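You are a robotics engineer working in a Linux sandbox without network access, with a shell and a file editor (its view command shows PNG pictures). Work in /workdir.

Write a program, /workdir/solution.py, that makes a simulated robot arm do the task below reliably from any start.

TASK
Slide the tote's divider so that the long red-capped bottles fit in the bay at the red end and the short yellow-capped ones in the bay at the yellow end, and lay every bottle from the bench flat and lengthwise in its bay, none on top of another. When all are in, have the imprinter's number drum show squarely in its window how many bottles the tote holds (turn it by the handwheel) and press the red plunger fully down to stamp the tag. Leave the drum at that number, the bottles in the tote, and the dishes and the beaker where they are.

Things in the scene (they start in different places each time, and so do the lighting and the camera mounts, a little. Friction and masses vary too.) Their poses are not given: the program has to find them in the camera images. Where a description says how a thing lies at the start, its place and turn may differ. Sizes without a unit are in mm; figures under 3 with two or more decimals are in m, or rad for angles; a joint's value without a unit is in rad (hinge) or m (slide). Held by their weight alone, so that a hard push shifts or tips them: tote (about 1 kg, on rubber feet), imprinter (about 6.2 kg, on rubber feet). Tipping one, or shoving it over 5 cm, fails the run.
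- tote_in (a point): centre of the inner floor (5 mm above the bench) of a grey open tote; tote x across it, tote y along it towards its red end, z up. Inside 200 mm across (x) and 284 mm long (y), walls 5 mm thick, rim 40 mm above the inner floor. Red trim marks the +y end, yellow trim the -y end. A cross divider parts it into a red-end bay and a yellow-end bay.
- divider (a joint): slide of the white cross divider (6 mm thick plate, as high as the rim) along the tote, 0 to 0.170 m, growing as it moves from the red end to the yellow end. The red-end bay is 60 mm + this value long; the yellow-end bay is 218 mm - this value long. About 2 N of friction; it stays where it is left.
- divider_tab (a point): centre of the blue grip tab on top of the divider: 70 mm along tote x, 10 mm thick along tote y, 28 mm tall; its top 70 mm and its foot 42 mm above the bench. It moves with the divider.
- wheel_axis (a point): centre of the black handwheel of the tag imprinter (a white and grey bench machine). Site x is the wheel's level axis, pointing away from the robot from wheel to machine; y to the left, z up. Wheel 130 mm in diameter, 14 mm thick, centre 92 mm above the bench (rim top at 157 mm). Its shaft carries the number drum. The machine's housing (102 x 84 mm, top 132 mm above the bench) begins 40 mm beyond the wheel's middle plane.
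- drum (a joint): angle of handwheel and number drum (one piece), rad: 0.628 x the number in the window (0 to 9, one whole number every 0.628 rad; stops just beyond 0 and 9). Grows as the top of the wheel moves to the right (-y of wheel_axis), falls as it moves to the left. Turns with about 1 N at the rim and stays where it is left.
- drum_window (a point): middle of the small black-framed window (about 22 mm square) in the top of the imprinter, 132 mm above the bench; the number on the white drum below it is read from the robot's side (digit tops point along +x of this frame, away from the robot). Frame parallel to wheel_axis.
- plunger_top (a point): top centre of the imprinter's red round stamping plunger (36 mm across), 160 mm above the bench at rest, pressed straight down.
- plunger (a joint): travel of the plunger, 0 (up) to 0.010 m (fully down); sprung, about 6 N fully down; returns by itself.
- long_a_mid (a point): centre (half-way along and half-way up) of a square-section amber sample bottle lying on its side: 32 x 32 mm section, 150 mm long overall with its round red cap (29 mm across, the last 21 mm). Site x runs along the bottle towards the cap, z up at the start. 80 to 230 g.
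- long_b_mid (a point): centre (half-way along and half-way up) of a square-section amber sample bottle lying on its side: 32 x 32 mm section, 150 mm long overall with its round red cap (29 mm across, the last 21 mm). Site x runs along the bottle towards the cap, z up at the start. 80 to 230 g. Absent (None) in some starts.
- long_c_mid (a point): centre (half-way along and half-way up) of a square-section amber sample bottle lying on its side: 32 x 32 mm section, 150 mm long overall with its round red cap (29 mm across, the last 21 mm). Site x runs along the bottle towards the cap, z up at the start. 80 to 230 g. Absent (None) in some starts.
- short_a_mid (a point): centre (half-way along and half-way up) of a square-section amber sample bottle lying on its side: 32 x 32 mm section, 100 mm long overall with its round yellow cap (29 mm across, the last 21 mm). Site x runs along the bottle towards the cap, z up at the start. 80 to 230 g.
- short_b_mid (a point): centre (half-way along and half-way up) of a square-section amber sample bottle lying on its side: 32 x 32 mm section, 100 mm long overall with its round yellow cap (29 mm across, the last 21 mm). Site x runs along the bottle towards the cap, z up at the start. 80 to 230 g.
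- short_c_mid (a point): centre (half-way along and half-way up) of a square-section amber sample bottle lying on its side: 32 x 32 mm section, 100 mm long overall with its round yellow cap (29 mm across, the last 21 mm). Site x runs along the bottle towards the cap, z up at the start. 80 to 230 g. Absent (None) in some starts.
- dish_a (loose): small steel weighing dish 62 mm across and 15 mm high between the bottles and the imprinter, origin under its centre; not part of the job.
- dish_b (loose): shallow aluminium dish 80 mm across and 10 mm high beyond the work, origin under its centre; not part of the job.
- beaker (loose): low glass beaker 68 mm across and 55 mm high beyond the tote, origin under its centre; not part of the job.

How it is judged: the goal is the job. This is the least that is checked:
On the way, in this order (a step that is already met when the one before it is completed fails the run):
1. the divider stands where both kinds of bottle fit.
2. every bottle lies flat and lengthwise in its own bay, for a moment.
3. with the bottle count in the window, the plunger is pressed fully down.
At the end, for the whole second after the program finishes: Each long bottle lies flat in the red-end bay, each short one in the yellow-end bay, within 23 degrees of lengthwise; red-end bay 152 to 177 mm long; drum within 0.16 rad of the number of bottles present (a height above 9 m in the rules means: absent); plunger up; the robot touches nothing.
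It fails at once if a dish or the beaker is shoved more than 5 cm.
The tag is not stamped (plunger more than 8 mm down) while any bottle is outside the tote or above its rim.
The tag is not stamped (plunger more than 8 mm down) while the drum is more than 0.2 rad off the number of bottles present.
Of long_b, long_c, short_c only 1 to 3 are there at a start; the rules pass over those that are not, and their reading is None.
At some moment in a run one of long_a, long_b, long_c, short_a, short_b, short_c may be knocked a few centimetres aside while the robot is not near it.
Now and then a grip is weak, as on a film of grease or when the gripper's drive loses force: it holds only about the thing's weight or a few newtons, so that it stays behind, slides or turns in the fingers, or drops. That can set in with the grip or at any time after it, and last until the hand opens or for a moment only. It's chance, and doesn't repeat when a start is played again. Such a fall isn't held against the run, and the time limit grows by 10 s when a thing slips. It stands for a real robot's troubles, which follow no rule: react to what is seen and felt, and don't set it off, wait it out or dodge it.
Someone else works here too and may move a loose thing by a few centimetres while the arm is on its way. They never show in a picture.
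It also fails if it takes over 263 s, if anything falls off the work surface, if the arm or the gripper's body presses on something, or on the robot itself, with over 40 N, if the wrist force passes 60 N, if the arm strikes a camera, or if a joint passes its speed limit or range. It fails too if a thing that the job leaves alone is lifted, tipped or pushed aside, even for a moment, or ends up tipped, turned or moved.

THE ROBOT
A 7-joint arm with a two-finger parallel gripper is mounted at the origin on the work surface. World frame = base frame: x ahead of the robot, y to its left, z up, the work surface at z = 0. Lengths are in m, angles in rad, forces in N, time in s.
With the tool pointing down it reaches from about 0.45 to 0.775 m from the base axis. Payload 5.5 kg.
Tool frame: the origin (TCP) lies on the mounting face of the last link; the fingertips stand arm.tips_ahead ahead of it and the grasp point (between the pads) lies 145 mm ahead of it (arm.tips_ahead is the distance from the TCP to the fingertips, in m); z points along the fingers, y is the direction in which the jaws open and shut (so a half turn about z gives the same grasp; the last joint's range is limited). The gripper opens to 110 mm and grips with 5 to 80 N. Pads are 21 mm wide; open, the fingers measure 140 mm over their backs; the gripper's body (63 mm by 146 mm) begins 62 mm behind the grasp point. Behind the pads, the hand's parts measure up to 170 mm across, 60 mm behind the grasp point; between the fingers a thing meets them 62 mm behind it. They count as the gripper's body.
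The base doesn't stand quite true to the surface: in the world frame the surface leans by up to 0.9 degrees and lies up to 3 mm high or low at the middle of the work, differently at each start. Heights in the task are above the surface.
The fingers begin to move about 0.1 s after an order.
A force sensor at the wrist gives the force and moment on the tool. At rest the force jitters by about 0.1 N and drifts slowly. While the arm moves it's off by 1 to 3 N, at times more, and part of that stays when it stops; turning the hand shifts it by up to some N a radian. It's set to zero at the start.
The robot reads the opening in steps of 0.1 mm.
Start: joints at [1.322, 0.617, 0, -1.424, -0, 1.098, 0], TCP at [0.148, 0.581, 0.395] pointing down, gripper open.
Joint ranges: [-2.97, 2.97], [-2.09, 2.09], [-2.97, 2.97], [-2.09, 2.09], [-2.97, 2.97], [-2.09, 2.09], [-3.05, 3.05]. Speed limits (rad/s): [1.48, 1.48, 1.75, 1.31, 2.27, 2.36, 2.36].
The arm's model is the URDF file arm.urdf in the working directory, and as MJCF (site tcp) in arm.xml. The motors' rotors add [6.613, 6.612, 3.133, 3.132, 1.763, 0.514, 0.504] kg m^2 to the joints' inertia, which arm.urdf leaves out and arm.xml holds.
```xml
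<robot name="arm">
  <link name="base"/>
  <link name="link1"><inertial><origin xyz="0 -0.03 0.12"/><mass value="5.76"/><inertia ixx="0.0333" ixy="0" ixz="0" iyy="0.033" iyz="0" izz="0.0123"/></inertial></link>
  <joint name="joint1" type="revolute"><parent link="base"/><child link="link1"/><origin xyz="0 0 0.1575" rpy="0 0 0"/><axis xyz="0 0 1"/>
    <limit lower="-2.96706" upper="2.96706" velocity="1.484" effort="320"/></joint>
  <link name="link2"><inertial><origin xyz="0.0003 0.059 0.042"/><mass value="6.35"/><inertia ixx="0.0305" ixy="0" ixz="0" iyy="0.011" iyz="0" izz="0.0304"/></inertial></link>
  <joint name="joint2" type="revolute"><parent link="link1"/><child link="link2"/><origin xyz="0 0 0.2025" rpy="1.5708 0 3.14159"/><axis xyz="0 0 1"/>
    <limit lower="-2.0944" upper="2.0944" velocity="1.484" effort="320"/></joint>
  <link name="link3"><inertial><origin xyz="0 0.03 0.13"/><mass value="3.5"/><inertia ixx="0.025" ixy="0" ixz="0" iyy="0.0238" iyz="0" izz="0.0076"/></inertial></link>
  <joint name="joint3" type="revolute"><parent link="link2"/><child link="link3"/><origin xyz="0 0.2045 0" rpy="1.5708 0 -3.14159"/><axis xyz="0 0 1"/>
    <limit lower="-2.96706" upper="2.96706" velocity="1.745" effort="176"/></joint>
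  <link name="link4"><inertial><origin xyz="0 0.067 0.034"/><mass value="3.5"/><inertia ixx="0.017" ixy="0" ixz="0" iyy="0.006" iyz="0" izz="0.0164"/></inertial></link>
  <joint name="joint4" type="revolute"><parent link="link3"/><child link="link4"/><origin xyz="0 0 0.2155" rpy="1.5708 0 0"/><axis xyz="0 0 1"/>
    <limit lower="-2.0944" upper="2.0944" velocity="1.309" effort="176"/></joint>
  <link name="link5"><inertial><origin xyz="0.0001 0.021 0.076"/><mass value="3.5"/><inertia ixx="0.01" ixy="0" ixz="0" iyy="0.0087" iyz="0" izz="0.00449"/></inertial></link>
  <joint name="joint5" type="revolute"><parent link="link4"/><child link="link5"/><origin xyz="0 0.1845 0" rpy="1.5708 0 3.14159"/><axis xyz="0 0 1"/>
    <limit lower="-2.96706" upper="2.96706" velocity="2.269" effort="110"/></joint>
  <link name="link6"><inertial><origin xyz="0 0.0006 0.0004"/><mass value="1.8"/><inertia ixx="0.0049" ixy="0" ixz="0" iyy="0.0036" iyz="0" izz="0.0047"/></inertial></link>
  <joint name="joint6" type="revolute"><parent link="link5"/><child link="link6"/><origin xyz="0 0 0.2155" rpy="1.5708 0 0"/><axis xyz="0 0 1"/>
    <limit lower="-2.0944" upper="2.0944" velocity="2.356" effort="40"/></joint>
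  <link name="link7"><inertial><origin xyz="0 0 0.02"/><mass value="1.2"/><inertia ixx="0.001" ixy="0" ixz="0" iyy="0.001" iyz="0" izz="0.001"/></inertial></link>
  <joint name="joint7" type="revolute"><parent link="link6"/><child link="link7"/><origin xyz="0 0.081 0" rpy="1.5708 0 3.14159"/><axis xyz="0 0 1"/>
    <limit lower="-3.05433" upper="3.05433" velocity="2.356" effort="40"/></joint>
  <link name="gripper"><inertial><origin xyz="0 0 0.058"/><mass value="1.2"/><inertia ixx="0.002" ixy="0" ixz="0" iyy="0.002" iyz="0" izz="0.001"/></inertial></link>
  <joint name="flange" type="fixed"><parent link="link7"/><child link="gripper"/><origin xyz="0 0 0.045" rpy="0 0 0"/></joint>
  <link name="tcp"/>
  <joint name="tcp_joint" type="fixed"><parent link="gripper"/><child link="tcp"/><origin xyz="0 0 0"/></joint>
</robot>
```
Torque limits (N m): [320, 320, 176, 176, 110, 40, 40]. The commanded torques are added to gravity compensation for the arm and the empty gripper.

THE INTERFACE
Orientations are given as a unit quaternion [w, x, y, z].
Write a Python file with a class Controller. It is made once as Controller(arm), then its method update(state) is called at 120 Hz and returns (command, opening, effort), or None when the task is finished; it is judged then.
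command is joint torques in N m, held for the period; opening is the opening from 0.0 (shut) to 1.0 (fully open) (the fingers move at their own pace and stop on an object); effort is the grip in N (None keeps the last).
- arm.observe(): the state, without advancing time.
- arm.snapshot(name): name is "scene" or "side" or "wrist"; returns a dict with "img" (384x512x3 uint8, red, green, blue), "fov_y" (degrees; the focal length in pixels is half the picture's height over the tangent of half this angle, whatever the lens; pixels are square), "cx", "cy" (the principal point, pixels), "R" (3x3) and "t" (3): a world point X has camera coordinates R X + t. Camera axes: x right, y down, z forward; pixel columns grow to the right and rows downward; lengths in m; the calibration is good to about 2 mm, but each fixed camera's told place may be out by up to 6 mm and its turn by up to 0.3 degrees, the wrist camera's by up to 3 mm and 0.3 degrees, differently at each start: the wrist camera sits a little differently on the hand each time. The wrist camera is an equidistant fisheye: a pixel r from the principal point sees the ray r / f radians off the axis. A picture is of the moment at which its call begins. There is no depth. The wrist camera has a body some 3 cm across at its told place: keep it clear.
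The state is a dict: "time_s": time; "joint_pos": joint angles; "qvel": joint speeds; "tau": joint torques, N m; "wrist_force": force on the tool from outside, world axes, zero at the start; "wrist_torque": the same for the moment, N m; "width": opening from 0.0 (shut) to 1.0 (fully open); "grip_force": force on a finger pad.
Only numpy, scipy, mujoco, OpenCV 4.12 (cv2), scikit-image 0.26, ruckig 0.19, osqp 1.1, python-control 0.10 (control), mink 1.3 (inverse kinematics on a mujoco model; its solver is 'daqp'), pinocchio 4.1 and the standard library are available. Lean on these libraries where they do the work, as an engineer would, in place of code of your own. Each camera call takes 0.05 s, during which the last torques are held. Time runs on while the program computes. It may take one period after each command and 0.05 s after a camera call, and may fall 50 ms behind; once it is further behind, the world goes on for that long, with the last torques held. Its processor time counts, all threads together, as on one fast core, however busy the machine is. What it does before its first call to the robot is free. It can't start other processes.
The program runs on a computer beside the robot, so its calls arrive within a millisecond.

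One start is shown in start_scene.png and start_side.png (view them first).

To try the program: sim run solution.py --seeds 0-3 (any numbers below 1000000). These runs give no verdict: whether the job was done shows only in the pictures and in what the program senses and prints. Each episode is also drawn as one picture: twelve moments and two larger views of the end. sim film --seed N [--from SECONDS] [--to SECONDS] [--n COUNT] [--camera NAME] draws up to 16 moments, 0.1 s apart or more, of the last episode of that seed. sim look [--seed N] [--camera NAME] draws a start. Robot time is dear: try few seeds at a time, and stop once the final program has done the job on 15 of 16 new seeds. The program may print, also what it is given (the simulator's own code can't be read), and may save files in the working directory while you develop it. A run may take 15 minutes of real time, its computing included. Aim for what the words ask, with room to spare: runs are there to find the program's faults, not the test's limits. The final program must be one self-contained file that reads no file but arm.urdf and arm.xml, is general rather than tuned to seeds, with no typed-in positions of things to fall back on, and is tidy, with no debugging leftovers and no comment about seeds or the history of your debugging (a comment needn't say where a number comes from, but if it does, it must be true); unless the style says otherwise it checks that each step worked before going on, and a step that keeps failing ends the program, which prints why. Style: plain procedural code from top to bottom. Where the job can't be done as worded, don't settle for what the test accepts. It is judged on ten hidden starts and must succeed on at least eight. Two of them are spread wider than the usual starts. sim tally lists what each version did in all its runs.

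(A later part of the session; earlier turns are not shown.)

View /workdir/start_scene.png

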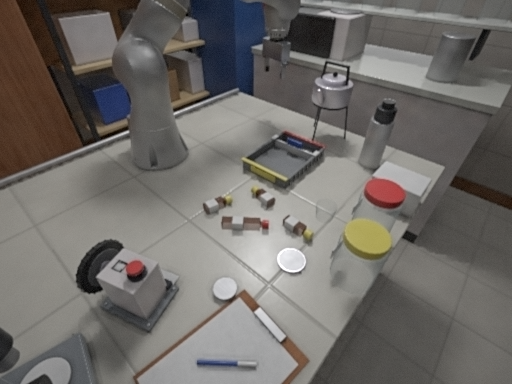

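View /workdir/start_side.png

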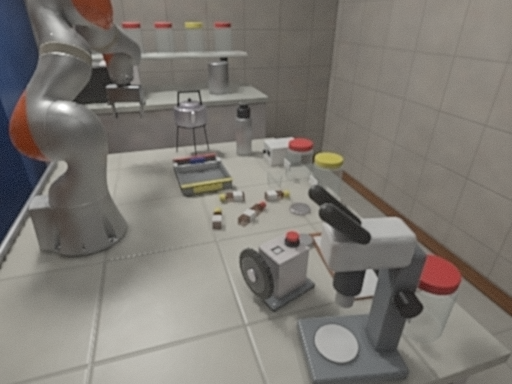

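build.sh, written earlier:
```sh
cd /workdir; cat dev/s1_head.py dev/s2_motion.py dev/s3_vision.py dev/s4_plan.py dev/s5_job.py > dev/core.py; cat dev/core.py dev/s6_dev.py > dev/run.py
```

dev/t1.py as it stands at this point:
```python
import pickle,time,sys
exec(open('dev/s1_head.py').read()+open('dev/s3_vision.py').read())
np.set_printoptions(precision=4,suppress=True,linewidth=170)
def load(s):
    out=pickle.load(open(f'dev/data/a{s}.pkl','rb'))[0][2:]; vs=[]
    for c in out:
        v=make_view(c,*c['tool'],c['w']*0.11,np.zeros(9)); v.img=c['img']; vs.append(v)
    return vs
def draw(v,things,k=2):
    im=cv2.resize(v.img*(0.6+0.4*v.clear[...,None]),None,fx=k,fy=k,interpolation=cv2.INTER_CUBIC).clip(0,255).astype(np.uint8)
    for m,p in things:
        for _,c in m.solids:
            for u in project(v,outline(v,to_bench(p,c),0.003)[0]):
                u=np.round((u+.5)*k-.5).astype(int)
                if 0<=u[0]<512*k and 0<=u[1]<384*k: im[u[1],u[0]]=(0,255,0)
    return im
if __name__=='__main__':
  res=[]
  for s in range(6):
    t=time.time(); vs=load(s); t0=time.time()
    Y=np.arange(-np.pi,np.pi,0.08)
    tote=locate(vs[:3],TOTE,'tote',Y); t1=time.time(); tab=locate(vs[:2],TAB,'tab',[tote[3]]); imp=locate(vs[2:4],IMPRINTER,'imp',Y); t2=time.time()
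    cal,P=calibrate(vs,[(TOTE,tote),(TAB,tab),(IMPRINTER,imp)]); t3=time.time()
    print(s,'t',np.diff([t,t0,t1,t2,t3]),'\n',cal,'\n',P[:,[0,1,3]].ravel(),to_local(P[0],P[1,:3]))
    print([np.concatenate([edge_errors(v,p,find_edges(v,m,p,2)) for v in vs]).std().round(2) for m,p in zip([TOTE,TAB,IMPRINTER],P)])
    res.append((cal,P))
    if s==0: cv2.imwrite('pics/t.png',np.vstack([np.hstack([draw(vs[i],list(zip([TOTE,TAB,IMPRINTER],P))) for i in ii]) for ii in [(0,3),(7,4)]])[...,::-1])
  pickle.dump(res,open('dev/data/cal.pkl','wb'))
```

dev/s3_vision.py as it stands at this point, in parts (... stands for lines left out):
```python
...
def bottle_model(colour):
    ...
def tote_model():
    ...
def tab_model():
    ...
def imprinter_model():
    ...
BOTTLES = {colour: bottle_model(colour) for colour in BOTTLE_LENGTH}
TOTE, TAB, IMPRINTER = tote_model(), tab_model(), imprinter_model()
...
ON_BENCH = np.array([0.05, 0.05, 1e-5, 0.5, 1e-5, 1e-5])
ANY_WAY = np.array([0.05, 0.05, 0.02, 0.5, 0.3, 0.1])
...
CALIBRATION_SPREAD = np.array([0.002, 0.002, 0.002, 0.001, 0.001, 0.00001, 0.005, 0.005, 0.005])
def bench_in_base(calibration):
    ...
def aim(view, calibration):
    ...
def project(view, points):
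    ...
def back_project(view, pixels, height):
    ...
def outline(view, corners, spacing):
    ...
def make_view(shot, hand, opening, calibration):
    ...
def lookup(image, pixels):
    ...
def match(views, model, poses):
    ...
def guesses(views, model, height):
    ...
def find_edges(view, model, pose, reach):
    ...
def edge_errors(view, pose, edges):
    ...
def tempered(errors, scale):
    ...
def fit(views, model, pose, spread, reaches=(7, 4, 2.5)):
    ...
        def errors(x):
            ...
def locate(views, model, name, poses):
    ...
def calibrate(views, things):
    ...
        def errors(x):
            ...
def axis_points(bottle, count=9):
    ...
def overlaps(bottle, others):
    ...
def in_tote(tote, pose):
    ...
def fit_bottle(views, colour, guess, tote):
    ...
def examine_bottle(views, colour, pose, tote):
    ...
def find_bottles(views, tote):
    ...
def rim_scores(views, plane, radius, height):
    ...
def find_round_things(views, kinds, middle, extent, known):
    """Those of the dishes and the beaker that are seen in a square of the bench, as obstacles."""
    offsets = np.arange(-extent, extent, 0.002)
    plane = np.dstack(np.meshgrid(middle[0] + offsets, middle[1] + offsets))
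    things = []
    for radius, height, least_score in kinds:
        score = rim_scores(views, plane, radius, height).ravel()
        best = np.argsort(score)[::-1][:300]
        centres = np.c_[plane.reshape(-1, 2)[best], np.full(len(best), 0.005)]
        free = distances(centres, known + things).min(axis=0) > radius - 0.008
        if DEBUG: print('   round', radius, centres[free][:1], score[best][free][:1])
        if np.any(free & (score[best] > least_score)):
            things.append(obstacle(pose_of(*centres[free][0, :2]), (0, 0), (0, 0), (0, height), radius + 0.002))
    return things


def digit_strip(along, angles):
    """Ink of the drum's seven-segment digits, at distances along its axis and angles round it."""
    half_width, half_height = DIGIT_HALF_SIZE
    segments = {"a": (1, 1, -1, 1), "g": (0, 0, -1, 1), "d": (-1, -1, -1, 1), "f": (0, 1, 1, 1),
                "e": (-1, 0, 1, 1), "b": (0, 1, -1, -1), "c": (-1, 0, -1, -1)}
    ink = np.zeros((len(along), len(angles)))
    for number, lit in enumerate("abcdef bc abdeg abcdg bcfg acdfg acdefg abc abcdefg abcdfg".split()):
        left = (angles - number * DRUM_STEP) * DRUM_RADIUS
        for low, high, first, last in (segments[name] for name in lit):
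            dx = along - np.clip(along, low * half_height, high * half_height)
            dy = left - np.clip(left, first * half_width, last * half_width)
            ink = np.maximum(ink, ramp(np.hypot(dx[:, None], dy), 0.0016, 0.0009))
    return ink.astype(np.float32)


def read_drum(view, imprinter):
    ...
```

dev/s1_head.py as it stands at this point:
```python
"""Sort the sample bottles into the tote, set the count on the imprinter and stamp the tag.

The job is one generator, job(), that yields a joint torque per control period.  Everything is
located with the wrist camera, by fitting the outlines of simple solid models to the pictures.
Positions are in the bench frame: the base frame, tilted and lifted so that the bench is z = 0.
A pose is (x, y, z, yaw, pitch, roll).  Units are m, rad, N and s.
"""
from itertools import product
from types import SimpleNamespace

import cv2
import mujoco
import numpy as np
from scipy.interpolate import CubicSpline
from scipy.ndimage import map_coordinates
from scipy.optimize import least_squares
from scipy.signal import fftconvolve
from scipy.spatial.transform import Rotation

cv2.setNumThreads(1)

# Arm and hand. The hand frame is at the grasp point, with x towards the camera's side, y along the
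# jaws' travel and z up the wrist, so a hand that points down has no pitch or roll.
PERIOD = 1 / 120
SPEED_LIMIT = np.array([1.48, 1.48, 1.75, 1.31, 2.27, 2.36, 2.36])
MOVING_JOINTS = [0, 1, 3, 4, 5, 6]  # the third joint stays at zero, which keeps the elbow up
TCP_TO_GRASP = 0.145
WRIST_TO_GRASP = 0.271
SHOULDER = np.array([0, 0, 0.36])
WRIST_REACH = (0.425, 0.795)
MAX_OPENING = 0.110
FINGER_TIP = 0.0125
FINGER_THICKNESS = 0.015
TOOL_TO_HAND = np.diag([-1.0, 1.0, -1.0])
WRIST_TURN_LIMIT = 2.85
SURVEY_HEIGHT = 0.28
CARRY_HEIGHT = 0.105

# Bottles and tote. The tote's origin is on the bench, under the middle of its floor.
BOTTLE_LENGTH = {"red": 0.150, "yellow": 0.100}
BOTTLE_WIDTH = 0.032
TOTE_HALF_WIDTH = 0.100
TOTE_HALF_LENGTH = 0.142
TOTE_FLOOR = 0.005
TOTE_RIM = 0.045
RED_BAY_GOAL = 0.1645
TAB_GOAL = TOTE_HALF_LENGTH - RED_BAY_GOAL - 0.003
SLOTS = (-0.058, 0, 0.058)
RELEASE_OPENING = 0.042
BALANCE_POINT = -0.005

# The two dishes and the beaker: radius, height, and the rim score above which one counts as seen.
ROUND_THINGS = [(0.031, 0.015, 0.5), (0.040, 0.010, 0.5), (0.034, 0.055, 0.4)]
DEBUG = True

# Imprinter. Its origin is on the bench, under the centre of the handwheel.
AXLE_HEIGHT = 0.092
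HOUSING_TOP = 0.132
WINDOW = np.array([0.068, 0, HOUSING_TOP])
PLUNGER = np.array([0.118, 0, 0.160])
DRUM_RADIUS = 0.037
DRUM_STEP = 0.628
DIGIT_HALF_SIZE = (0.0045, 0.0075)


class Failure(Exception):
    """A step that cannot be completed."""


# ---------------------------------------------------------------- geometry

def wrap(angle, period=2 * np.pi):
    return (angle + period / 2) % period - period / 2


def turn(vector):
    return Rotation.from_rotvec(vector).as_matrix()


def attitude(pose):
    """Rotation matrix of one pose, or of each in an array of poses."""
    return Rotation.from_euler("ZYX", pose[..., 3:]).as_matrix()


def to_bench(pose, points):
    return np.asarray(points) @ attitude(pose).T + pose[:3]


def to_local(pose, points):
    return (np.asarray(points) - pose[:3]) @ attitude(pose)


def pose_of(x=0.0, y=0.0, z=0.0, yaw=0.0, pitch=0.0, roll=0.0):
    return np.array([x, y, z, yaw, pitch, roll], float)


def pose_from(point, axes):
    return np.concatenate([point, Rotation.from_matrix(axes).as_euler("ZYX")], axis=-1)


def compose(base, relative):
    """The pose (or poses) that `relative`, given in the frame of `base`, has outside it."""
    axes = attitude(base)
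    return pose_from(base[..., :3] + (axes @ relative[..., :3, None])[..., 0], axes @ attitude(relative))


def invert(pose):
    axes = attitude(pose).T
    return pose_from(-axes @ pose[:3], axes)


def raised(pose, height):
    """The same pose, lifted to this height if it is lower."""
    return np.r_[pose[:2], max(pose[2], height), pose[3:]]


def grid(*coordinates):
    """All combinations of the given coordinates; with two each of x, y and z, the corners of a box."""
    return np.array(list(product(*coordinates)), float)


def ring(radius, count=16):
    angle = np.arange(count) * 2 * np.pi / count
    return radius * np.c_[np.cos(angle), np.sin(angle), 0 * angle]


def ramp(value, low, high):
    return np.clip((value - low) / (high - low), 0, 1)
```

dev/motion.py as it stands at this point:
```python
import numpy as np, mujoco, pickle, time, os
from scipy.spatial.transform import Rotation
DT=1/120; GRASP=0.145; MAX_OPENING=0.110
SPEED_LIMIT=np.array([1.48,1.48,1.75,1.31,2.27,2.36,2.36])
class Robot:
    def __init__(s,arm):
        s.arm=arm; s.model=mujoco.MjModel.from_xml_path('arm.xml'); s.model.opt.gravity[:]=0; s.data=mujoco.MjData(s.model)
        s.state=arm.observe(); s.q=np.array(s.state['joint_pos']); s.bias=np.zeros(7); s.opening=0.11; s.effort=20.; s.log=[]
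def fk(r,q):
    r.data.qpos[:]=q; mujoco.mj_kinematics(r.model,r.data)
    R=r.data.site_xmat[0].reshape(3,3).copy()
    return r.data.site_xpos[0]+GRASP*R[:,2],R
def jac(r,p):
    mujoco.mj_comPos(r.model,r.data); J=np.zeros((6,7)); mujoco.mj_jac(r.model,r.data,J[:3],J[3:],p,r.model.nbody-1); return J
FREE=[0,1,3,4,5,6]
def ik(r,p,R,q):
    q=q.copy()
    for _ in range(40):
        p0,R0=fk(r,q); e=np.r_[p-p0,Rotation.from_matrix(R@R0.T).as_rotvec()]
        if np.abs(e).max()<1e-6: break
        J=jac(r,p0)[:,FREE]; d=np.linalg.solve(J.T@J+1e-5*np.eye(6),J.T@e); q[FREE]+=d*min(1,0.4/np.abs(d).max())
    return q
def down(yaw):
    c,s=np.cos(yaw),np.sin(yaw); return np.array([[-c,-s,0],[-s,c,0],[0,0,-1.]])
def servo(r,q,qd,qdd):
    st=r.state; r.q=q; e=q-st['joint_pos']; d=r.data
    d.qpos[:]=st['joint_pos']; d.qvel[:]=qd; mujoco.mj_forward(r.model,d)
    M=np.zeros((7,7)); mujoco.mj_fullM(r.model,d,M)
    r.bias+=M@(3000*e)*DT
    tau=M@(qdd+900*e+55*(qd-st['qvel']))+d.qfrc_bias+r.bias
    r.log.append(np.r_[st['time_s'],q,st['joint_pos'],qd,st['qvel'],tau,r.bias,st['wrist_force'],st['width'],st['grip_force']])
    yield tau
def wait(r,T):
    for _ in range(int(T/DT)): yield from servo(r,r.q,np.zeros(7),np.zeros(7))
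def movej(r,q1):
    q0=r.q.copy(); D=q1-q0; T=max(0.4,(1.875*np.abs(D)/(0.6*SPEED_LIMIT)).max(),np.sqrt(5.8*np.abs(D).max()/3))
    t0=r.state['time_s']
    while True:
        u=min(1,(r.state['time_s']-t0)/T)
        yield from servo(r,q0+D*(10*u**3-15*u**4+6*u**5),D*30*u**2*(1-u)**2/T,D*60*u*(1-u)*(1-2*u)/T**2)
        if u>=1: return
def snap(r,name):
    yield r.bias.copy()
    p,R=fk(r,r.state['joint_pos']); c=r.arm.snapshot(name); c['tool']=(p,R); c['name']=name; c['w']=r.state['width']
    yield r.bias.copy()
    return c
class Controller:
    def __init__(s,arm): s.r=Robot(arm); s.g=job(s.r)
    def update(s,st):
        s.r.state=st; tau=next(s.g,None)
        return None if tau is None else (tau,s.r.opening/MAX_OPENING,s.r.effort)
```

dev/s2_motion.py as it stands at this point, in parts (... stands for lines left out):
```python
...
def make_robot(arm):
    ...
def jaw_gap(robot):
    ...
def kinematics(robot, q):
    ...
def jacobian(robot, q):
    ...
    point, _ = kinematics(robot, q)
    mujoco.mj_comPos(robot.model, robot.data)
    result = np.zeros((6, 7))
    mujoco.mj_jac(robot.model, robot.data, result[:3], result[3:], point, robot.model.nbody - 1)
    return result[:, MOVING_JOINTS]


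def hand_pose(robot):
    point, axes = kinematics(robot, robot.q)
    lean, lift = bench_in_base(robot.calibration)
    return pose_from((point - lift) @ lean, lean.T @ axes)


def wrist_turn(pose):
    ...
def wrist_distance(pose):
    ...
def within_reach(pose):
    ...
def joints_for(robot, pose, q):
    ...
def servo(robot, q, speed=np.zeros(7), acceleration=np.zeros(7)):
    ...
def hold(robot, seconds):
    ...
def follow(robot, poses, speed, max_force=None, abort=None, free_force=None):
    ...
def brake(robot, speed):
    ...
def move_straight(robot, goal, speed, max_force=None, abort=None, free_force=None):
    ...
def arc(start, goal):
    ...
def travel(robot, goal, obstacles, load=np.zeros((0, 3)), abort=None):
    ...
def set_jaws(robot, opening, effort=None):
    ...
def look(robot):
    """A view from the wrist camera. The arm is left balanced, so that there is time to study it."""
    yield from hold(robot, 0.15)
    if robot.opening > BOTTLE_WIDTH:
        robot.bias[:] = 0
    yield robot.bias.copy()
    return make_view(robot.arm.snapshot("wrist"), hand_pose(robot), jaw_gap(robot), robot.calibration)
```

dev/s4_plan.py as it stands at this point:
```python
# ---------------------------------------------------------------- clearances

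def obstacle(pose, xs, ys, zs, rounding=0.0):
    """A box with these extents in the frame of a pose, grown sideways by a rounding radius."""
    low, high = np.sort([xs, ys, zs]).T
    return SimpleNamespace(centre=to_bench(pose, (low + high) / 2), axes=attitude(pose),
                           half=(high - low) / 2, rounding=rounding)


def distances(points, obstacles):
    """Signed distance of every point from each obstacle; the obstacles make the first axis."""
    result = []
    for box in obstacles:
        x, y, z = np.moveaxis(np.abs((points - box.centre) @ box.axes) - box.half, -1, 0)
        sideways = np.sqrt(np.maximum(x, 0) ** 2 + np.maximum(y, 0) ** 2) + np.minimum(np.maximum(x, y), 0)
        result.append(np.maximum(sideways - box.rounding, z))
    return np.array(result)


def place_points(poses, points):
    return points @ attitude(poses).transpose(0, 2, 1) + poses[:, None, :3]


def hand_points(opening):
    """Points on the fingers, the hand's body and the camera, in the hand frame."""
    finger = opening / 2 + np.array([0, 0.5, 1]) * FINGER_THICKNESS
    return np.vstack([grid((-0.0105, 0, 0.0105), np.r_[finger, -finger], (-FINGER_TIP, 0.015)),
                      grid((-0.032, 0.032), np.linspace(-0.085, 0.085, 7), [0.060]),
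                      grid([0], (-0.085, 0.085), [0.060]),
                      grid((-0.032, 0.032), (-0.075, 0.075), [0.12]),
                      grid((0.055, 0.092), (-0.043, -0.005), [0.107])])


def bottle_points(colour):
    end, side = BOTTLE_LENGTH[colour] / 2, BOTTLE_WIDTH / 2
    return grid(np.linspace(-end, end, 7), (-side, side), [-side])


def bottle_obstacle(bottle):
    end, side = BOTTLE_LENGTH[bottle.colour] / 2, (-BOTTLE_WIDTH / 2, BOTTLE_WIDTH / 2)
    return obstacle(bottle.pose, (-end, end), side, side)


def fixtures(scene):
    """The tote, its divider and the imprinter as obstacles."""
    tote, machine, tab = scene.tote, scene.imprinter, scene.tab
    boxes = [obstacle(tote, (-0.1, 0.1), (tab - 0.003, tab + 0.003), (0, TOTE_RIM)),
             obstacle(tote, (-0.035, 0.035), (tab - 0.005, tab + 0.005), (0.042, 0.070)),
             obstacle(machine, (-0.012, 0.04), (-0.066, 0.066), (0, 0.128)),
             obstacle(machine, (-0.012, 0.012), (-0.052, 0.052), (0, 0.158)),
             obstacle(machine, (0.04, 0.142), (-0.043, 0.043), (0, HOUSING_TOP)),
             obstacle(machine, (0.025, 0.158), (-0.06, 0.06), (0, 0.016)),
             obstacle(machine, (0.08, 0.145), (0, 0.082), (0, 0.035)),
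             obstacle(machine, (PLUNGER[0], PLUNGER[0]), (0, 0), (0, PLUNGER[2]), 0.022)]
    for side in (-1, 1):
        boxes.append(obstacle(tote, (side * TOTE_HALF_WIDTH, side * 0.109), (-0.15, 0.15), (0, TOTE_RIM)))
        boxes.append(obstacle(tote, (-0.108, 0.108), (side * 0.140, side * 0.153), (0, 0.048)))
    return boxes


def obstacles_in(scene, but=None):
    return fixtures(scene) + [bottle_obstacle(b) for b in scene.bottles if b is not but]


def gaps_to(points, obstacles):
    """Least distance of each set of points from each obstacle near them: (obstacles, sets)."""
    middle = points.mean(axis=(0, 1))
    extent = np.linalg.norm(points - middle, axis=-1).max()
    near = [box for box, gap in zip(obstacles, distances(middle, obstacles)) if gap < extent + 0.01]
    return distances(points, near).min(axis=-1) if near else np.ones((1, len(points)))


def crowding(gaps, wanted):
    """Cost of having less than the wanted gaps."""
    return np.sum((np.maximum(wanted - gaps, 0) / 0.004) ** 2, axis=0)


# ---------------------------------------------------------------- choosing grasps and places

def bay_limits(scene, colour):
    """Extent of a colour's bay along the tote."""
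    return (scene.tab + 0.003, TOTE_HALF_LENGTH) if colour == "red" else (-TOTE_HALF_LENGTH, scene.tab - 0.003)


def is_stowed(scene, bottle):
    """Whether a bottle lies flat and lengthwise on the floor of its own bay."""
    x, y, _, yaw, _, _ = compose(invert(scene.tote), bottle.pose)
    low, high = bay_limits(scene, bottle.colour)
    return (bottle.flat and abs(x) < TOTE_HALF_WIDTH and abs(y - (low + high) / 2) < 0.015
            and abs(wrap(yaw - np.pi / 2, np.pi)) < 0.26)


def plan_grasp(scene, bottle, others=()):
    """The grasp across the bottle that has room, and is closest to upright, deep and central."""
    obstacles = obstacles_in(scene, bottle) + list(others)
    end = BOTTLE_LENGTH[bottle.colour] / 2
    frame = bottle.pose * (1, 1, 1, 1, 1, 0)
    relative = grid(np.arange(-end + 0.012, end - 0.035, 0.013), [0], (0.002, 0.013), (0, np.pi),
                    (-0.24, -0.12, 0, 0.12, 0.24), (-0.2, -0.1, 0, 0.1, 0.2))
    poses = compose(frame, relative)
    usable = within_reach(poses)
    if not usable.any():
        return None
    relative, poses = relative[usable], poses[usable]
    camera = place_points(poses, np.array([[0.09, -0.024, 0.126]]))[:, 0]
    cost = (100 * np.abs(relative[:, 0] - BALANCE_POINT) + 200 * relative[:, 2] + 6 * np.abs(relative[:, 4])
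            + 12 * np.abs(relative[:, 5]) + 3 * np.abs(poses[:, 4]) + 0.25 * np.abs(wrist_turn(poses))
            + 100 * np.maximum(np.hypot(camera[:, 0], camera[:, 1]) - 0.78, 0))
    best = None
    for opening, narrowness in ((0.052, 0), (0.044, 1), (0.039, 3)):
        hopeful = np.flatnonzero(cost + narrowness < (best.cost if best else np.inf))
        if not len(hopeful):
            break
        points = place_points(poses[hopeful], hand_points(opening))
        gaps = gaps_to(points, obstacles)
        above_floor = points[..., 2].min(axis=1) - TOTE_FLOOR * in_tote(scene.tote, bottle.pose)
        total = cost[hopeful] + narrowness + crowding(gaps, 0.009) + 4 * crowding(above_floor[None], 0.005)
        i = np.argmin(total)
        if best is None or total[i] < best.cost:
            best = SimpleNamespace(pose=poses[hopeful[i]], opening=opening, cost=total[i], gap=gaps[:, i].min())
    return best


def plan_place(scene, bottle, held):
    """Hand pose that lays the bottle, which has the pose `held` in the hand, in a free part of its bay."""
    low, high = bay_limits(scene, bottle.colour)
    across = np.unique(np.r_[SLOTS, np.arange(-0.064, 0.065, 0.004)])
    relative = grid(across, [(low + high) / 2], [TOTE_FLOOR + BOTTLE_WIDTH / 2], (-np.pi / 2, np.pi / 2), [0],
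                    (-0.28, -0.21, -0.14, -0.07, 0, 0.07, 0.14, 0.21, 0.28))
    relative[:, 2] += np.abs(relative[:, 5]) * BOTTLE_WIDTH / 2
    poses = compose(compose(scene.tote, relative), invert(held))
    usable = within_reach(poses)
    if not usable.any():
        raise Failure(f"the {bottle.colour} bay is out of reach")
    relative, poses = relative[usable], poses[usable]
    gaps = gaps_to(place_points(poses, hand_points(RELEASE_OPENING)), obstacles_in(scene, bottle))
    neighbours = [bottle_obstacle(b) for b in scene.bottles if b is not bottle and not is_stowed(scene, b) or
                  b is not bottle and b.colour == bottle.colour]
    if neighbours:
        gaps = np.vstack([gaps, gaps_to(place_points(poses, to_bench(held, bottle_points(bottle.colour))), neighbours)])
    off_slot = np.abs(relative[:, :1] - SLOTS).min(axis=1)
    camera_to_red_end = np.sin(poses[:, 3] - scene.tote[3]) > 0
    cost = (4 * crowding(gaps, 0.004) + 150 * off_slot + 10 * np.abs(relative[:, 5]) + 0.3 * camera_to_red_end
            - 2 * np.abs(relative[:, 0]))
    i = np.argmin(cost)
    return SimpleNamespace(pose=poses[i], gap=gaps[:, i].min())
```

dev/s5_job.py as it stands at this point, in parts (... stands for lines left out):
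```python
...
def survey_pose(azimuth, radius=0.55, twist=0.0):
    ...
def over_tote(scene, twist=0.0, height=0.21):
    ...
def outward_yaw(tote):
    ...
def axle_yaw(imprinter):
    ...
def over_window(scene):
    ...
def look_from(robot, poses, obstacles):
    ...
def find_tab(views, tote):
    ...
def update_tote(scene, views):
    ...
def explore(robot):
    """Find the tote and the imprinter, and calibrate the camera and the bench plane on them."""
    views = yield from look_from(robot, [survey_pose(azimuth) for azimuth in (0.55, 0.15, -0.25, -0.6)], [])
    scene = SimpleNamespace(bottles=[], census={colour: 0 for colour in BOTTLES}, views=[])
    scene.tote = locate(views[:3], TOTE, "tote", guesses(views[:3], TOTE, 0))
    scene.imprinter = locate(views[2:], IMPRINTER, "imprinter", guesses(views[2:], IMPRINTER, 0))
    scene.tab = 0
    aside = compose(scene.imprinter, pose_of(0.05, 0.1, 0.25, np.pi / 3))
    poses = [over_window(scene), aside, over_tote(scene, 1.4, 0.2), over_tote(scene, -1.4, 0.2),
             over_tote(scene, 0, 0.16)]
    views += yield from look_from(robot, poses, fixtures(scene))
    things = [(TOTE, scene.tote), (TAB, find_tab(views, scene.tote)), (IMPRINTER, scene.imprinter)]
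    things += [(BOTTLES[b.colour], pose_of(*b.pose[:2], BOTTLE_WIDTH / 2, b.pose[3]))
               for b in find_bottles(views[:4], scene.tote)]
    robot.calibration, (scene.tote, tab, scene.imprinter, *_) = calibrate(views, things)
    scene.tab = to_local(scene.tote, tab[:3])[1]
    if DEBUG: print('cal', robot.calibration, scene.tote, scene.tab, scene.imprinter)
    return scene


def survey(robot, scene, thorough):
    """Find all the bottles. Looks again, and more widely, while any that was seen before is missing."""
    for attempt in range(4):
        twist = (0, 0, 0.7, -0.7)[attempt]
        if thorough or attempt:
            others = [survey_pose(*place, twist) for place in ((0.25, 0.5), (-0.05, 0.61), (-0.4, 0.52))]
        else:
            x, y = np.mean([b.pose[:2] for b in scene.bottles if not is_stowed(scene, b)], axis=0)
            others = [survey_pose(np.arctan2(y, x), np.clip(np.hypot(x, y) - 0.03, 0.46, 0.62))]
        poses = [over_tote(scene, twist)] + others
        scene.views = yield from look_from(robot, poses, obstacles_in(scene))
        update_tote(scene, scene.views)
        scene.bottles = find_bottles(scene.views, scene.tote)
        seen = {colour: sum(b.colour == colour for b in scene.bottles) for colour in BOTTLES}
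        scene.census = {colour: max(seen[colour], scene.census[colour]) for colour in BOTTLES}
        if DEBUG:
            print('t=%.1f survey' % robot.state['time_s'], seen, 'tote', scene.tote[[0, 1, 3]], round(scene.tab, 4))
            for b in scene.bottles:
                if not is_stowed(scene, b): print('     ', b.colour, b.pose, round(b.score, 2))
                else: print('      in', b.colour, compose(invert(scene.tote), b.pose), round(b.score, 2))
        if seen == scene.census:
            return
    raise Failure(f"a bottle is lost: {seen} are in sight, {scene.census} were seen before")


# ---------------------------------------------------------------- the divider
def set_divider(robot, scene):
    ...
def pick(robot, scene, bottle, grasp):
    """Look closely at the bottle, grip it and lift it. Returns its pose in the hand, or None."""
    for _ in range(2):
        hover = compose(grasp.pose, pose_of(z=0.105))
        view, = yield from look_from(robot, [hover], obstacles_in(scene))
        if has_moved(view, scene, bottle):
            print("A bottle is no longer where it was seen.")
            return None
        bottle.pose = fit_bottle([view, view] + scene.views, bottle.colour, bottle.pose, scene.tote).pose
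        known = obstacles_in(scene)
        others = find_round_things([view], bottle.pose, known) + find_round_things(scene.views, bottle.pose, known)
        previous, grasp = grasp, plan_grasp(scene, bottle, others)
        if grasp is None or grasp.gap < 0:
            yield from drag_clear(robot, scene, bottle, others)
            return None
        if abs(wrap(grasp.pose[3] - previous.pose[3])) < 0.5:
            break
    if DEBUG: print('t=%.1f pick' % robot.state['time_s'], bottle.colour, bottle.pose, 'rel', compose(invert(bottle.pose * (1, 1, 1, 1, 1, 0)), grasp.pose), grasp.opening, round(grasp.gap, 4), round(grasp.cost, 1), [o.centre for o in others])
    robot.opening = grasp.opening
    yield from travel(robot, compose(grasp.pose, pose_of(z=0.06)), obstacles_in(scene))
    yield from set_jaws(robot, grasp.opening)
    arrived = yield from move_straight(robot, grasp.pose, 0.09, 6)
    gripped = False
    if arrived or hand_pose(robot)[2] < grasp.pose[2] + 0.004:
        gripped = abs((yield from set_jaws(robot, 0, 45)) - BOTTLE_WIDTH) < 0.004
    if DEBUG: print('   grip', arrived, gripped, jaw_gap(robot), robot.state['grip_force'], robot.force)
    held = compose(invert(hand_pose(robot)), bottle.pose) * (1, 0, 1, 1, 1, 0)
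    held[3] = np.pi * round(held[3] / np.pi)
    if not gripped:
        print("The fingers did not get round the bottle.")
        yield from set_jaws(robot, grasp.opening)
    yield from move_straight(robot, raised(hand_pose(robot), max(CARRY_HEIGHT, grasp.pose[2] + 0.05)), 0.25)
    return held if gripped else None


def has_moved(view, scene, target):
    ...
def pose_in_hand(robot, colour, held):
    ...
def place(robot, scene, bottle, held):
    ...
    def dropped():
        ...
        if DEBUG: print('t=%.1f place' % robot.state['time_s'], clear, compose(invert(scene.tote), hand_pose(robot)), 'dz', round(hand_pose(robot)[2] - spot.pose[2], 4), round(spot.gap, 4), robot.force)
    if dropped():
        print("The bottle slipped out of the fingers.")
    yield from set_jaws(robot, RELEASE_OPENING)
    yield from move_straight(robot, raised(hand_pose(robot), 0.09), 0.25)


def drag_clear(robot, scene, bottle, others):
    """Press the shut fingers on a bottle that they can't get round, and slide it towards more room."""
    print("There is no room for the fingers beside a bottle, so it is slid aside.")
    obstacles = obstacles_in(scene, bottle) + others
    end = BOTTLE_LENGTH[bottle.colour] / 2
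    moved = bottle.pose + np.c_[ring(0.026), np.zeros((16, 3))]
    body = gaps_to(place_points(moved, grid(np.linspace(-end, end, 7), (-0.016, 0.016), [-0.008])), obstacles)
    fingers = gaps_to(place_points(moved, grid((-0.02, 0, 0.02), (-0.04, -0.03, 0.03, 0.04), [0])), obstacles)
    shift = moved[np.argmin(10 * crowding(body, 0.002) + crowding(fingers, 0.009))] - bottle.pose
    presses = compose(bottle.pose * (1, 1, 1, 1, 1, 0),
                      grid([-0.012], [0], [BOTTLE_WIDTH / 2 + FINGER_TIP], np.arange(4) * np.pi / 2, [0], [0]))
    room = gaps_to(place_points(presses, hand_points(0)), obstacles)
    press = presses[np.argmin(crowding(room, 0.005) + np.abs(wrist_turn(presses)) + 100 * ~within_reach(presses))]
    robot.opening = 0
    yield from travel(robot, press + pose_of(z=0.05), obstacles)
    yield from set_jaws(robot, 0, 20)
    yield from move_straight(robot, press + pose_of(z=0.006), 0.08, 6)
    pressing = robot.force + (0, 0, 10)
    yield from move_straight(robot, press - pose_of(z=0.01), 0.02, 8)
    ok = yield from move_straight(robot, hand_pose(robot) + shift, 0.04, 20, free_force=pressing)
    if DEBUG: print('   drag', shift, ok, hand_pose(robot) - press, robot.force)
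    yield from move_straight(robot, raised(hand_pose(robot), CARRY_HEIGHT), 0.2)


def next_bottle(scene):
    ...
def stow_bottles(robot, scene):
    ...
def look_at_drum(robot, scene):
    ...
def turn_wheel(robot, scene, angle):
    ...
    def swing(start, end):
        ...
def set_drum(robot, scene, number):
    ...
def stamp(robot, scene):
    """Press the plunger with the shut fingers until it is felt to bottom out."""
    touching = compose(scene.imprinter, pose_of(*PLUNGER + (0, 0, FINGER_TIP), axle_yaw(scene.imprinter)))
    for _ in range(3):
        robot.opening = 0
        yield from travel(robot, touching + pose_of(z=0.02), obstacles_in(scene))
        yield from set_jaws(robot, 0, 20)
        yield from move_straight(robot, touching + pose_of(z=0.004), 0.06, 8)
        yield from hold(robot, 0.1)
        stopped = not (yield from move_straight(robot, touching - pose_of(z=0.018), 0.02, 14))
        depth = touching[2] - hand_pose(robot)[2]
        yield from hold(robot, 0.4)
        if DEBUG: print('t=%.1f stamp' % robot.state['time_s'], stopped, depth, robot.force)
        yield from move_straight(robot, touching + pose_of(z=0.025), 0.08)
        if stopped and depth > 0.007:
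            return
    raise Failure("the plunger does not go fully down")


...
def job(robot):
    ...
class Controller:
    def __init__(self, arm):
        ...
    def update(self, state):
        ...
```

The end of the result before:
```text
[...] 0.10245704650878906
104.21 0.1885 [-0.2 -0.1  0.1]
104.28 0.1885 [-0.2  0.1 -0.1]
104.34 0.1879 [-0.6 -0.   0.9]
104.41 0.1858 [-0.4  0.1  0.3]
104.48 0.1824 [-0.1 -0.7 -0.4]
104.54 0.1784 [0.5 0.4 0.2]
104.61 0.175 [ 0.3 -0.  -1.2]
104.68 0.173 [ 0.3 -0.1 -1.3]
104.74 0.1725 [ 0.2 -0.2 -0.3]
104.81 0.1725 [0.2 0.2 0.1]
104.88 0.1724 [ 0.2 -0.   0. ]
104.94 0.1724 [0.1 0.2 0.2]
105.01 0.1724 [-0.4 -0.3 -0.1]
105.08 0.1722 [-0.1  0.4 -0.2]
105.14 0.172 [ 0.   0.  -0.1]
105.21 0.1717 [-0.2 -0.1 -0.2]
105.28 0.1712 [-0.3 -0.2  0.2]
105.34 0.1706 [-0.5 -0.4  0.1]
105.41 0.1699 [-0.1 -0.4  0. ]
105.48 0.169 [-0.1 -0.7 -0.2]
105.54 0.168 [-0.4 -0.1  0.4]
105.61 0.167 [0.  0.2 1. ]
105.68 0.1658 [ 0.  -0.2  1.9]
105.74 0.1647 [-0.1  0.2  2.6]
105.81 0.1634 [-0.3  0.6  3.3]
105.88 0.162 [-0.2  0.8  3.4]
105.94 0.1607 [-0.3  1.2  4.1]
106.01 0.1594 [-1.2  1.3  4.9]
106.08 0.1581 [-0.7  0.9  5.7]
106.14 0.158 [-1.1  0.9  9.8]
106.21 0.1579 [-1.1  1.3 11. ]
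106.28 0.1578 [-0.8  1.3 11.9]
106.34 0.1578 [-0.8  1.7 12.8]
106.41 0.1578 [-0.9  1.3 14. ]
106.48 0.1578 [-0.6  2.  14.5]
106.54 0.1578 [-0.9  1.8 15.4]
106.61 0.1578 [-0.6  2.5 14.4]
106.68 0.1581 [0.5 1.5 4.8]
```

```bash
cd /workdir; python - <<'E'
exec(open('dev/ed.py').read())
s=open('dev/s3_vision.py').read()
s=between(s,"    for radius, height, least_score in kinds:","def digit_strip",'''    for radius, height, least_score in kinds:
        score = rim_scores(views, plane, radius, height)
        for row, column in peak_local_max(score, min_distance=15, threshold_abs=least_score, num_peaks=3):
            if distances(np.array([*plane[row, column], 0.005]), known + things).min() > radius - 0.008:
                # The dishes can be taken for one another, so both count as the higher one.
                top = max(height, DISHES[1][1])
                things.append(obstacle(pose_of(*plane[row, column]), (0, 0), (0, 0), (0, top), radius + 0.002))
    return things


''')
open('dev/s3_vision.py','w').write(s)
s=open('dev/s1_head.py').read()
s=sub(s,"ROUND_THINGS = [(0.031, 0.015, 0.5), (0.040, 0.010, 0.5), (0.034, 0.055, 0.4)]","DISHES = [(0.040, 0.010, 0.62), (0.031, 0.015, 0.5)]\nBEAKER = (0.034, 0.055, 0.4)")
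s=sub(s,"import Rotation\n","import Rotation\nfrom skimage.feature import peak_local_max\n")
s=sub(s,"RED_BAY_GOAL =","TAB_TOP = 0.070\nRED_BAY_GOAL =")
open('dev/s1_head.py','w').write(s)
s=open('dev/s2_motion.py').read()
s=sub(s,'''def hand_pose(robot):
    point, axes = kinematics(robot, robot.q)''','''def hand_pose(robot, measured=False):
    """The hand's commanded pose, or the measured one, which differs when it presses on something."""
    point, axes = kinematics(robot, robot.state["joint_pos"] if measured else robot.q)''')
s=sub(s,"hand_pose(robot), jaw_gap(robot), robot.calibration","hand_pose(robot, True), jaw_gap(robot), robot.calibration")
open('dev/s2_motion.py','w').write(s)
s=open('dev/s4_plan.py').read()
s=sub(s,"obstacles = obstacles_in(scene, bottle) + list(others)","obstacles = obstacles_in(scene, bottle) + scene.round_things")
s=sub(s,"def plan_grasp(scene, bottle, others=()):","def plan_grasp(scene, bottle):")
open('dev/s4_plan.py','w').write(s)
s=open('dev/s5_job.py').read()
s=sub(s,"bottles=[], census","bottles=[], round_things=[], census")
s=sub(s,'''    return scene


def survey''','''    yield from feel_height(robot, scene, views[-1])
    return scene


def feel_height(robot, scene, downward_view):
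    """Touch the top of the divider's tab, and correct the height of both the bench and the camera."""
    touching = compose(scene.tote, pose_of(0, scene.tab, TAB_TOP + FINGER_TIP, outward_yaw(scene.tote)))
    robot.opening = 0
    yield from travel(robot, touching + pose_of(z=0.015), fixtures(scene))
    yield from set_jaws(robot, 0, 20)
    if (yield from move_straight(robot, touching - pose_of(z=0.012), 0.025, 5)):
        raise Failure("the divider's tab is not felt where it was seen")
    error = hand_pose(robot, True)[2] - touching[2]
    yield from move_straight(robot, touching + pose_of(z=0.015), 0.2)
    robot.calibration[8] += error
    robot.calibration[3:6] -= error * downward_view.R[:, 2]
    if DEBUG: print('touch', error)


def survey''')
s=sub(s,'''        if seen == scene.census:
            return
''','''        if seen == scene.census:
            if len(poses) > 2:
                scene.round_things = find_round_things(scene.views, DISHES + [BEAKER], WORK_MIDDLE, 0.4, obstacles_in(scene))
                if DEBUG: print('      round', [(o.centre[:2], o.rounding) for o in scene.round_things])
            return
''')
s=sub(s,"WORK_MIDDLE","(0.5, 0)")
s=between(s,"        known = obstacles_in(scene)\n","        if grasp is None or grasp.gap < 0:",'''        scene.round_things += find_round_things([view], DISHES, bottle.pose, 0.16, obstacles_in(scene))
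        previous, grasp = grasp, plan_grasp(scene, bottle)
''')
s=sub(s,"drag_clear(robot, scene, bottle, others)","drag_clear(robot, scene, bottle)")
s=sub(s,"obstacles_in(scene, bottle) + others","obstacles_in(scene, bottle) + scene.round_things")
s=sub(s,", [o.centre for o in others])",", len(scene.round_things))")
s=sub(s,"depth = touching[2] - hand_pose(robot)[2]","depth = touching[2] - hand_pose(robot, True)[2]")
open('dev/s5_job.py','w').write(s)
E
sh dev/build.sh; sim run dev/run.py --seeds 7-14 > dev/out.txt; grep -v "^          \|rejected\|in hand\|grip True True\|place True\|survey\|stroke.*True\|drawn" dev/out.txt | cut -c1-200
```

```text
seed 7: ran (107.77 s, 3.85 s of it while the program computed)
  peaks (forces smoothed over 0.04 s; joint_speed as a share of its limit): {'wrist_N': 15.81, 'joint_speed': 0.7}; upsets: ['long_b knocked at 29.2 s']
  printed:
    key 433227
    cal [-0.0028  0.001  -0.0023 -0.0017 -0.0014 -0.      0.0103 -0.004   0.0009] [ 0.4986  0.3218  0.      6.174  -0.     -0.    ] 0.02686111438708311 [ 0.4275 -0.4107 -0.      5.9155  0.      0.    
    touch -0.0004384277539817433
    tab 0.00995076923076923 [-0.0382  2.026   0.2525] [ 0.0001  0.0011 -0.0001  0.      0.      0.    ]
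    t=29.2 pick red [ 0.6695 -0.0323  0.016   4.0467  0.      0.    ] rel [-0.011   0.      0.002   3.1416  0.      0.    ] 0.052 0.0212 1.2 5
    t=44.2 pick red [ 0.4242 -0.2415  0.016   5.481  -0.     -0.    ] rel [-0.011  0.     0.002  0.     0.    -0.   ] 0.052 0.0176 1.1 5
    t=57.5 pick yellow [ 0.5107 -0.1247  0.016   2.4769  0.      0.    ] rel [ 0.001  -0.      0.002   3.1416  0.      0.    ] 0.052 0.0614 1.1 5
    t=70.3 pick yellow [ 0.6622 -0.141   0.016   3.5424  0.      0.    ] rel [0.001  0.     0.002  3.1416 0.     0.    ] 0.052 0.044 1.2 5
       drum 7.05 0.97 0.8
       drum 4.08 0.93 0.68
       drum 4.0 0.96 0.71
    t=105.2 stamp True 0.011642571788332945 [-0.8247  1.5544 15.7261]
    Done: 4 bottles stowed and the tag stamped.
seed 8: ran (139.89 s, 7.22 s of it while the program computed)
  peaks (forces smoothed over 0.04 s; joint_speed as a share of its limit): {'wrist_N': 14.48, 'joint_speed': 0.71}; upsets: ['short_b knocked at 15.1 s', 'long_a was moved 16 mm at 30.0 s']
  printed:
    key 370903
    cal [-0.0009  0.0006  0.0026 -0.0015 -0.0005 -0.     -0.0039  0.0076  0.0057] [ 0.5646  0.3396  0.     -0.0171  0.     -0.    ] 0.020409934619945586 [ 0.4723 -0.4235  0.      0.2728  0.      0.   
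    touch -6.0832295272289505e-05
    tab 0.00995076923076923 [ 0.6874  1.2678 -1.0738] [ 0.0001  0.0004 -0.0001 -0.     -0.     -0.    ]
    A bottle is no longer where it was seen.
    t=39.0 pick red [ 0.5085  0.0657  0.016   1.3772 -0.     -0.    ] rel [-0.011  0.     0.002  0.     0.     0.   ] 0.052 0.0266 1.3 3
    t=54.2 pick red [0.6815 0.0549 0.016  2.8607 0.     0.    ] rel [-0.011  -0.      0.002   3.1416  0.     -0.    ] 0.044 0.008 2.2 3
    t=67.7 pick red [ 0.5804 -0.194   0.016   4.2066  0.      0.    ] rel [-0.011   0.      0.002   3.1416  0.      0.    ] 0.052 0.021 1.3 4
    t=82.6 pick yellow [0.6162 0.0034 0.016  2.999  0.     0.    ] rel [0.001  0.     0.002  3.1416 0.     0.    ] 0.052 0.016 1.0 4
    t=95.3 pick yellow [ 0.6203 -0.0705  0.016   0.0864 -0.     -0.    ] rel [ 0.001  0.     0.002  0.     0.    -0.   ] 0.052 0.063 1.0 4
    t=108.2 pick yellow [ 0.4478 -0.0825  0.016   2.6635  0.      0.    ] rel [ 0.001  -0.      0.002  -3.1416  0.      0.    ] 0.052 1.0 1.1 4
       drum 7.84 0.97 0.91
       drum 6.05 0.96 0.88
    t=137.4 stamp True 0.01226519426723538 [ 0.0661  1.9401 14.3839]
    Done: 6 bottles stowed and the tag stamped.
seed 9: ran (6.27 s)
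  peaks (forces smoothed over 0.04 s; joint_speed as a share of its limit): {'wrist_N': 4.7, 'joint_speed': 0.7}
  printed:
    key 430428
    Stopped: the tote is not in the pictures.
seed 10: ran (139.92 s, 5.72 s of it while the program computed)
  peaks (forces smoothed over 0.04 s; joint_speed as a share of its limit): {'wrist_N': 16.38, 'joint_speed': 0.74}; upsets: ['short_a knocked at 15.7 s']
  printed:
    key 414446
    cal [-0.0014 -0.003  -0.0019 -0.0019  0.0002 -0.      0.0042  0.0119  0.0076] [ 0.5434  0.3229  0.      6.1436 -0.     -0.    ] 0.03829587942074406 [ 0.3982 -0.4237 -0.      0.1708  0.      0.    
    touch 0.0020489440702186473
    tab 0.00995076923076923 [-0.1648  1.8939 -0.6179] [ 0.0001  0.0008 -0.0001 -0.     -0.      0.    ]
    t=30.5 pick red [ 0.5505  0.1035  0.016   5.8843 -0.     -0.    ] rel [-0.011  0.     0.002 -0.     0.    -0.   ] 0.052 0.0182 1.1 3
    t=44.6 pick red [ 0.6575 -0.1216  0.016   1.2036 -0.     -0.    ] rel [ 0.002  0.     0.002  0.     0.    -0.   ] 0.052 0.009 1.4 3
    t=65.5 pick yellow [ 0.5572 -0.1092  0.016   6.2405 -0.     -0.    ] rel [ 0.001 -0.     0.002  0.     0.    -0.   ] 0.052 0.046 1.0 3
    t=80.2 pick yellow [ 0.5879 -0.2707  0.016   4.2145  0.      0.    ] rel [ 0.001  -0.      0.002   3.1416  0.      0.    ] 0.052 0.0352 1.4 3
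    t=95.3 pick yellow [ 0.3982 -0.2563  0.016   6.0711 -0.     -0.    ] rel [ 0.001  0.     0.002 -0.     0.     0.   ] 0.052 0.0078 1.2 3
       drum 8.64 0.96 0.96
       drum 8.0 0.93 0.88
       drum 5.1 0.93 0.86
       drum 5.0 0.92 0.85
    t=137.4 stamp True 0.011519489952006662 [-1.4619  1.1731 16.4258]
    Done: 5 bottles stowed and the tag stamped.
seed 11: ran (148.5 s, 7.71 s of it while the program computed)
  peaks (forces smoothed over 0.04 s; joint_speed as a share of its limit): {'wrist_N': 16.33, 'joint_speed': 0.73}; upsets: ['short_b knocked at 22.5 s']
  printed:
    key 441592
    cal [-0.0018  0.0026  0.0012  0.0001  0.0008  0.     -0.0071 -0.0025 -0.0052] [ 0.5292  0.2891 -0.      6.0943  0.     -0.    ] 0.055330748222320154 [ 0.3913 -0.4419 -0.      0.1466  0.     -0.   
    touch 0.0020348843006901124
    tab 0.00995076923076923 [-0.1686  1.9197  0.3855] [ 0.0003  0.0013 -0.0002 -0.     -0.     -0.    ]
    t=31.4 pick red [ 0.433   0.0782  0.016   6.0599 -0.     -0.    ] rel [-0.011  0.     0.002  0.     0.    -0.   ] 0.052 0.03 1.1 3
    t=44.5 pick red [ 0.5004 -0.0611  0.016   3.5293  0.      0.    ] rel [-0.011  -0.      0.002   3.1416  0.      0.    ] 0.052 0.046 1.1 3
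    t=59.0 pick red [ 0.5974  0.3366  0.021   1.388   0.     -0.    ] rel [-0.011  0.     0.002  0.     0.     0.   ] 0.044 0.0047 3.4 3
    t=80.9 pick red [ 0.699  -0.1472  0.016   3.4456 -0.     -0.    ] rel [-0.011  0.     0.002  0.     0.    -0.   ] 0.052 0.0364 1.7 4
    t=93.5 pick yellow [0.6064 0.0604 0.016  3.3778 0.     0.    ] rel [ 0.001  -0.      0.002   3.1416  0.     -0.    ] 0.052 0.016 1.0 4
    t=106.8 pick yellow [ 0.4427 -0.1592  0.016   2.9463  0.      0.    ] rel [ 0.001  -0.      0.002  -3.1416  0.      0.    ] 0.052 0.093 1.0 4
    t=121.2 pick yellow [ 0.5857 -0.2022  0.016   1.258   0.      0.    ] rel [ 0.001   0.      0.002  -3.1416  0.      0.    ] 0.052 0.0126 1.4 5
       drum 6.89 0.96 0.77
       drum 6.01 0.95 0.87
    t=145.9 stamp True 0.012098417168440095 [-0.7022  2.3613 16.626 ]
    Done: 6 bottles stowed and the tag stamped.
seed 12: ran (115.92 s, 3.57 s of it while the program computed)
  peaks (forces smoothed over 0.04 s; joint_speed as a share of its limit): {'wrist_N': 16.29, 'joint_speed': 0.72}; upsets: ['long_b knocked at 14.6 s']
  printed:
    key 418975
    cal [-0.0021 -0.0032  0.0007 -0.0003 -0.0027 -0.     -0.0092 -0.0088 -0.0013] [ 0.4236  0.2343 -0.      0.1801 -0.     -0.    ] 0.04126374706869702 [ 0.3726 -0.4341  0.      0.0828  0.      0.    
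    touch -0.0017655307693315442
    tab 0.00995076923076923 [-1.2365  1.6336 -0.5801] [-0.0002  0.0013 -0.0001  0.      0.      0.    ]
    t=30.2 pick red [ 0.5972  0.0235  0.016   3.8967 -0.      0.    ] rel [0.015  0.     0.002  3.1416 0.     0.    ] 0.044 0.0083 3.6 3
    t=44.9 pick red [ 0.6523  0.0059  0.016   1.1145 -0.     -0.    ] rel [-0.011 -0.     0.002  0.     0.     0.   ] 0.052 0.0152 1.3 4
    t=59.2 pick yellow [ 0.5441 -0.1658  0.016   5.6025  0.     -0.    ] rel [ 0.001  0.     0.002 -0.     0.    -0.   ] 0.052 0.0334 1.1 4
    t=71.4 pick yellow [ 0.5742 -0.2668  0.016   2.8712  0.      0.    ] rel [0.001  0.     0.002  3.1416 0.     0.    ] 0.052 0.0407 1.0 4
       drum 8.52 0.87 0.84
       drum 4.08 0.9 0.67
       drum 4.0 0.95 0.72
    t=113.4 stamp True 0.01168011041309519 [-1.2975  2.4546 16.4143]
    Done: 4 bottles stowed and the tag stamped.
seed 13: ran (158.18 s, 7.56 s of it while the program computed)
  peaks (forces smoothed over 0.04 s; joint_speed as a share of its limit): {'wrist_N': 14.23, 'joint_speed': 0.7}; upsets: ['long_a was moved 32 mm at 3.3 s', 'long_a knocked at 46.8 s']
  printed:
    key 418140
    cal [ 0.0013  0.0009  0.0014  0.0009 -0.0012 -0.      0.0025  0.0099  0.0084] [ 0.5504  0.3255  0.      6.188   0.     -0.    ] 0.02679226974180789 [ 0.3821 -0.3862  0.      5.6423  0.     -0.    
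    touch -0.0011231191375388194
    tab 0.00995076923076923 [-0.3852  1.6728  0.0996] [ 0.0001  0.0006 -0.0001 -0.     -0.      0.    ]
    t=29.1 pick red [ 0.6353 -0.0851  0.016   2.4884  0.      0.    ] rel [-0.011   0.      0.002   3.1416  0.      0.    ] 0.052 0.0382 1.1 3
    A bottle is no longer where it was seen.
    t=56.7 pick red [ 0.4932 -0.1343  0.016   4.4603  0.      0.    ] rel [-0.011   0.      0.002   3.1416  0.      0.    ] 0.052 0.046 1.4 2
    t=71.9 pick yellow [ 0.5551  0.0444  0.016   6.031  -0.     -0.    ] rel [ 0.001 -0.     0.002 -0.     0.     0.   ] 0.052 0.0266 1.1 2
    t=84.6 pick yellow [ 0.4906 -0.0158  0.016   5.7556 -0.     -0.    ] rel [ 0.001  0.     0.002 -0.     0.     0.   ] 0.052 1.0 1.1 2
    t=98.0 pick red [ 0.5842 -0.236   0.016   4.2009  0.      0.    ] rel [-0.024   0.      0.002   3.1416  0.     -0.    ] 0.044 0.0083 3.7 3
    t=114.1 pick yellow [ 0.6001  0.2345  0.021   4.6095 -0.      0.    ] rel [0.001  0.     0.002  3.1416 0.     0.    ] 0.044 0.0049 3.3 3
    t=128.2 pick yellow [ 0.3699 -0.214   0.016   5.9492 -0.     -0.    ] rel [ 0.001 -0.     0.002  0.     0.    -0.   ] 0.052 0.0436 1.0 3
       drum 8.02 0.95 0.87
       drum 6.03 0.95 0.88
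    t=155.7 stamp True 0.011716598556788055 [-1.3216  1.9733 14.1201]
    Done: 6 bottles stowed and the tag stamped.
seed 14: ran (134.03 s, 6.33 s of it while the program computed)
  peaks (forces smoothed over 0.04 s; joint_speed as a share of its limit): {'wrist_N': 14.74, 'joint_speed': 0.7}; upsets: ['short_b knocked at 46.0 s']
  printed:
    key 417908
    cal [-0.0001 -0.0031 -0.      0.0006 -0.0001  0.     -0.0077 -0.0062 -0.0026] [ 0.4114  0.3201 -0.      6.1689 -0.     -0.    ] 0.06222405755495028 [ 0.4335 -0.3217  0.      0.25    0.      0.    
    touch 0.00010290963251705088
    tab 0.00995076923076923 [-0.2408  1.8813 -0.0676] [ 0.0002  0.0014 -0.0002 -0.     -0.     -0.    ]
    t=31.4 pick red [ 0.5262  0.0741  0.016   1.2643 -0.     -0.    ] rel [-0.011  0.     0.002 -0.     0.     0.   ] 0.052 0.0179 1.3 3
    t=52.5 pick red [ 0.6294  0.1284  0.016   0.8083  0.     -0.    ] rel [-0.011 -0.     0.002 -0.     0.    -0.   ] 0.052 0.0213 1.2 3
    t=73.1 pick yellow [ 0.6837  0.0281  0.016   1.5825 -0.     -0.    ] rel [0.001 0.    0.002 0.    0.    0.   ] 0.052 0.023 1.4 4
    t=88.5 pick yellow [ 0.5335 -0.0701  0.016   3.8366  0.      0.    ] rel [ 0.001  -0.      0.002  -3.1416  0.      0.    ] 0.052 0.023 1.2 4
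    t=96.3 place False [ 0.058  -0.0838  0.0303 -1.5708 -0.      0.    ] dz 0.0073 0.006 [-0.0183  0.3766  6.7315]
    t=102.9 pick yellow [ 0.4505 -0.0911  0.016   4.5339  0.     -0.    ] rel [ 0.001 -0.     0.002  0.     0.    -0.   ] 0.052 0.0707 1.4 4
       drum 7.01 0.96 0.76
       drum 5.04 0.95 0.88
    t=131.5 stamp True 0.011780807393535458 [-1.2266  1.3911 12.4145]
    Done: 5 bottles stowed and the tag stamped.
8 run
```

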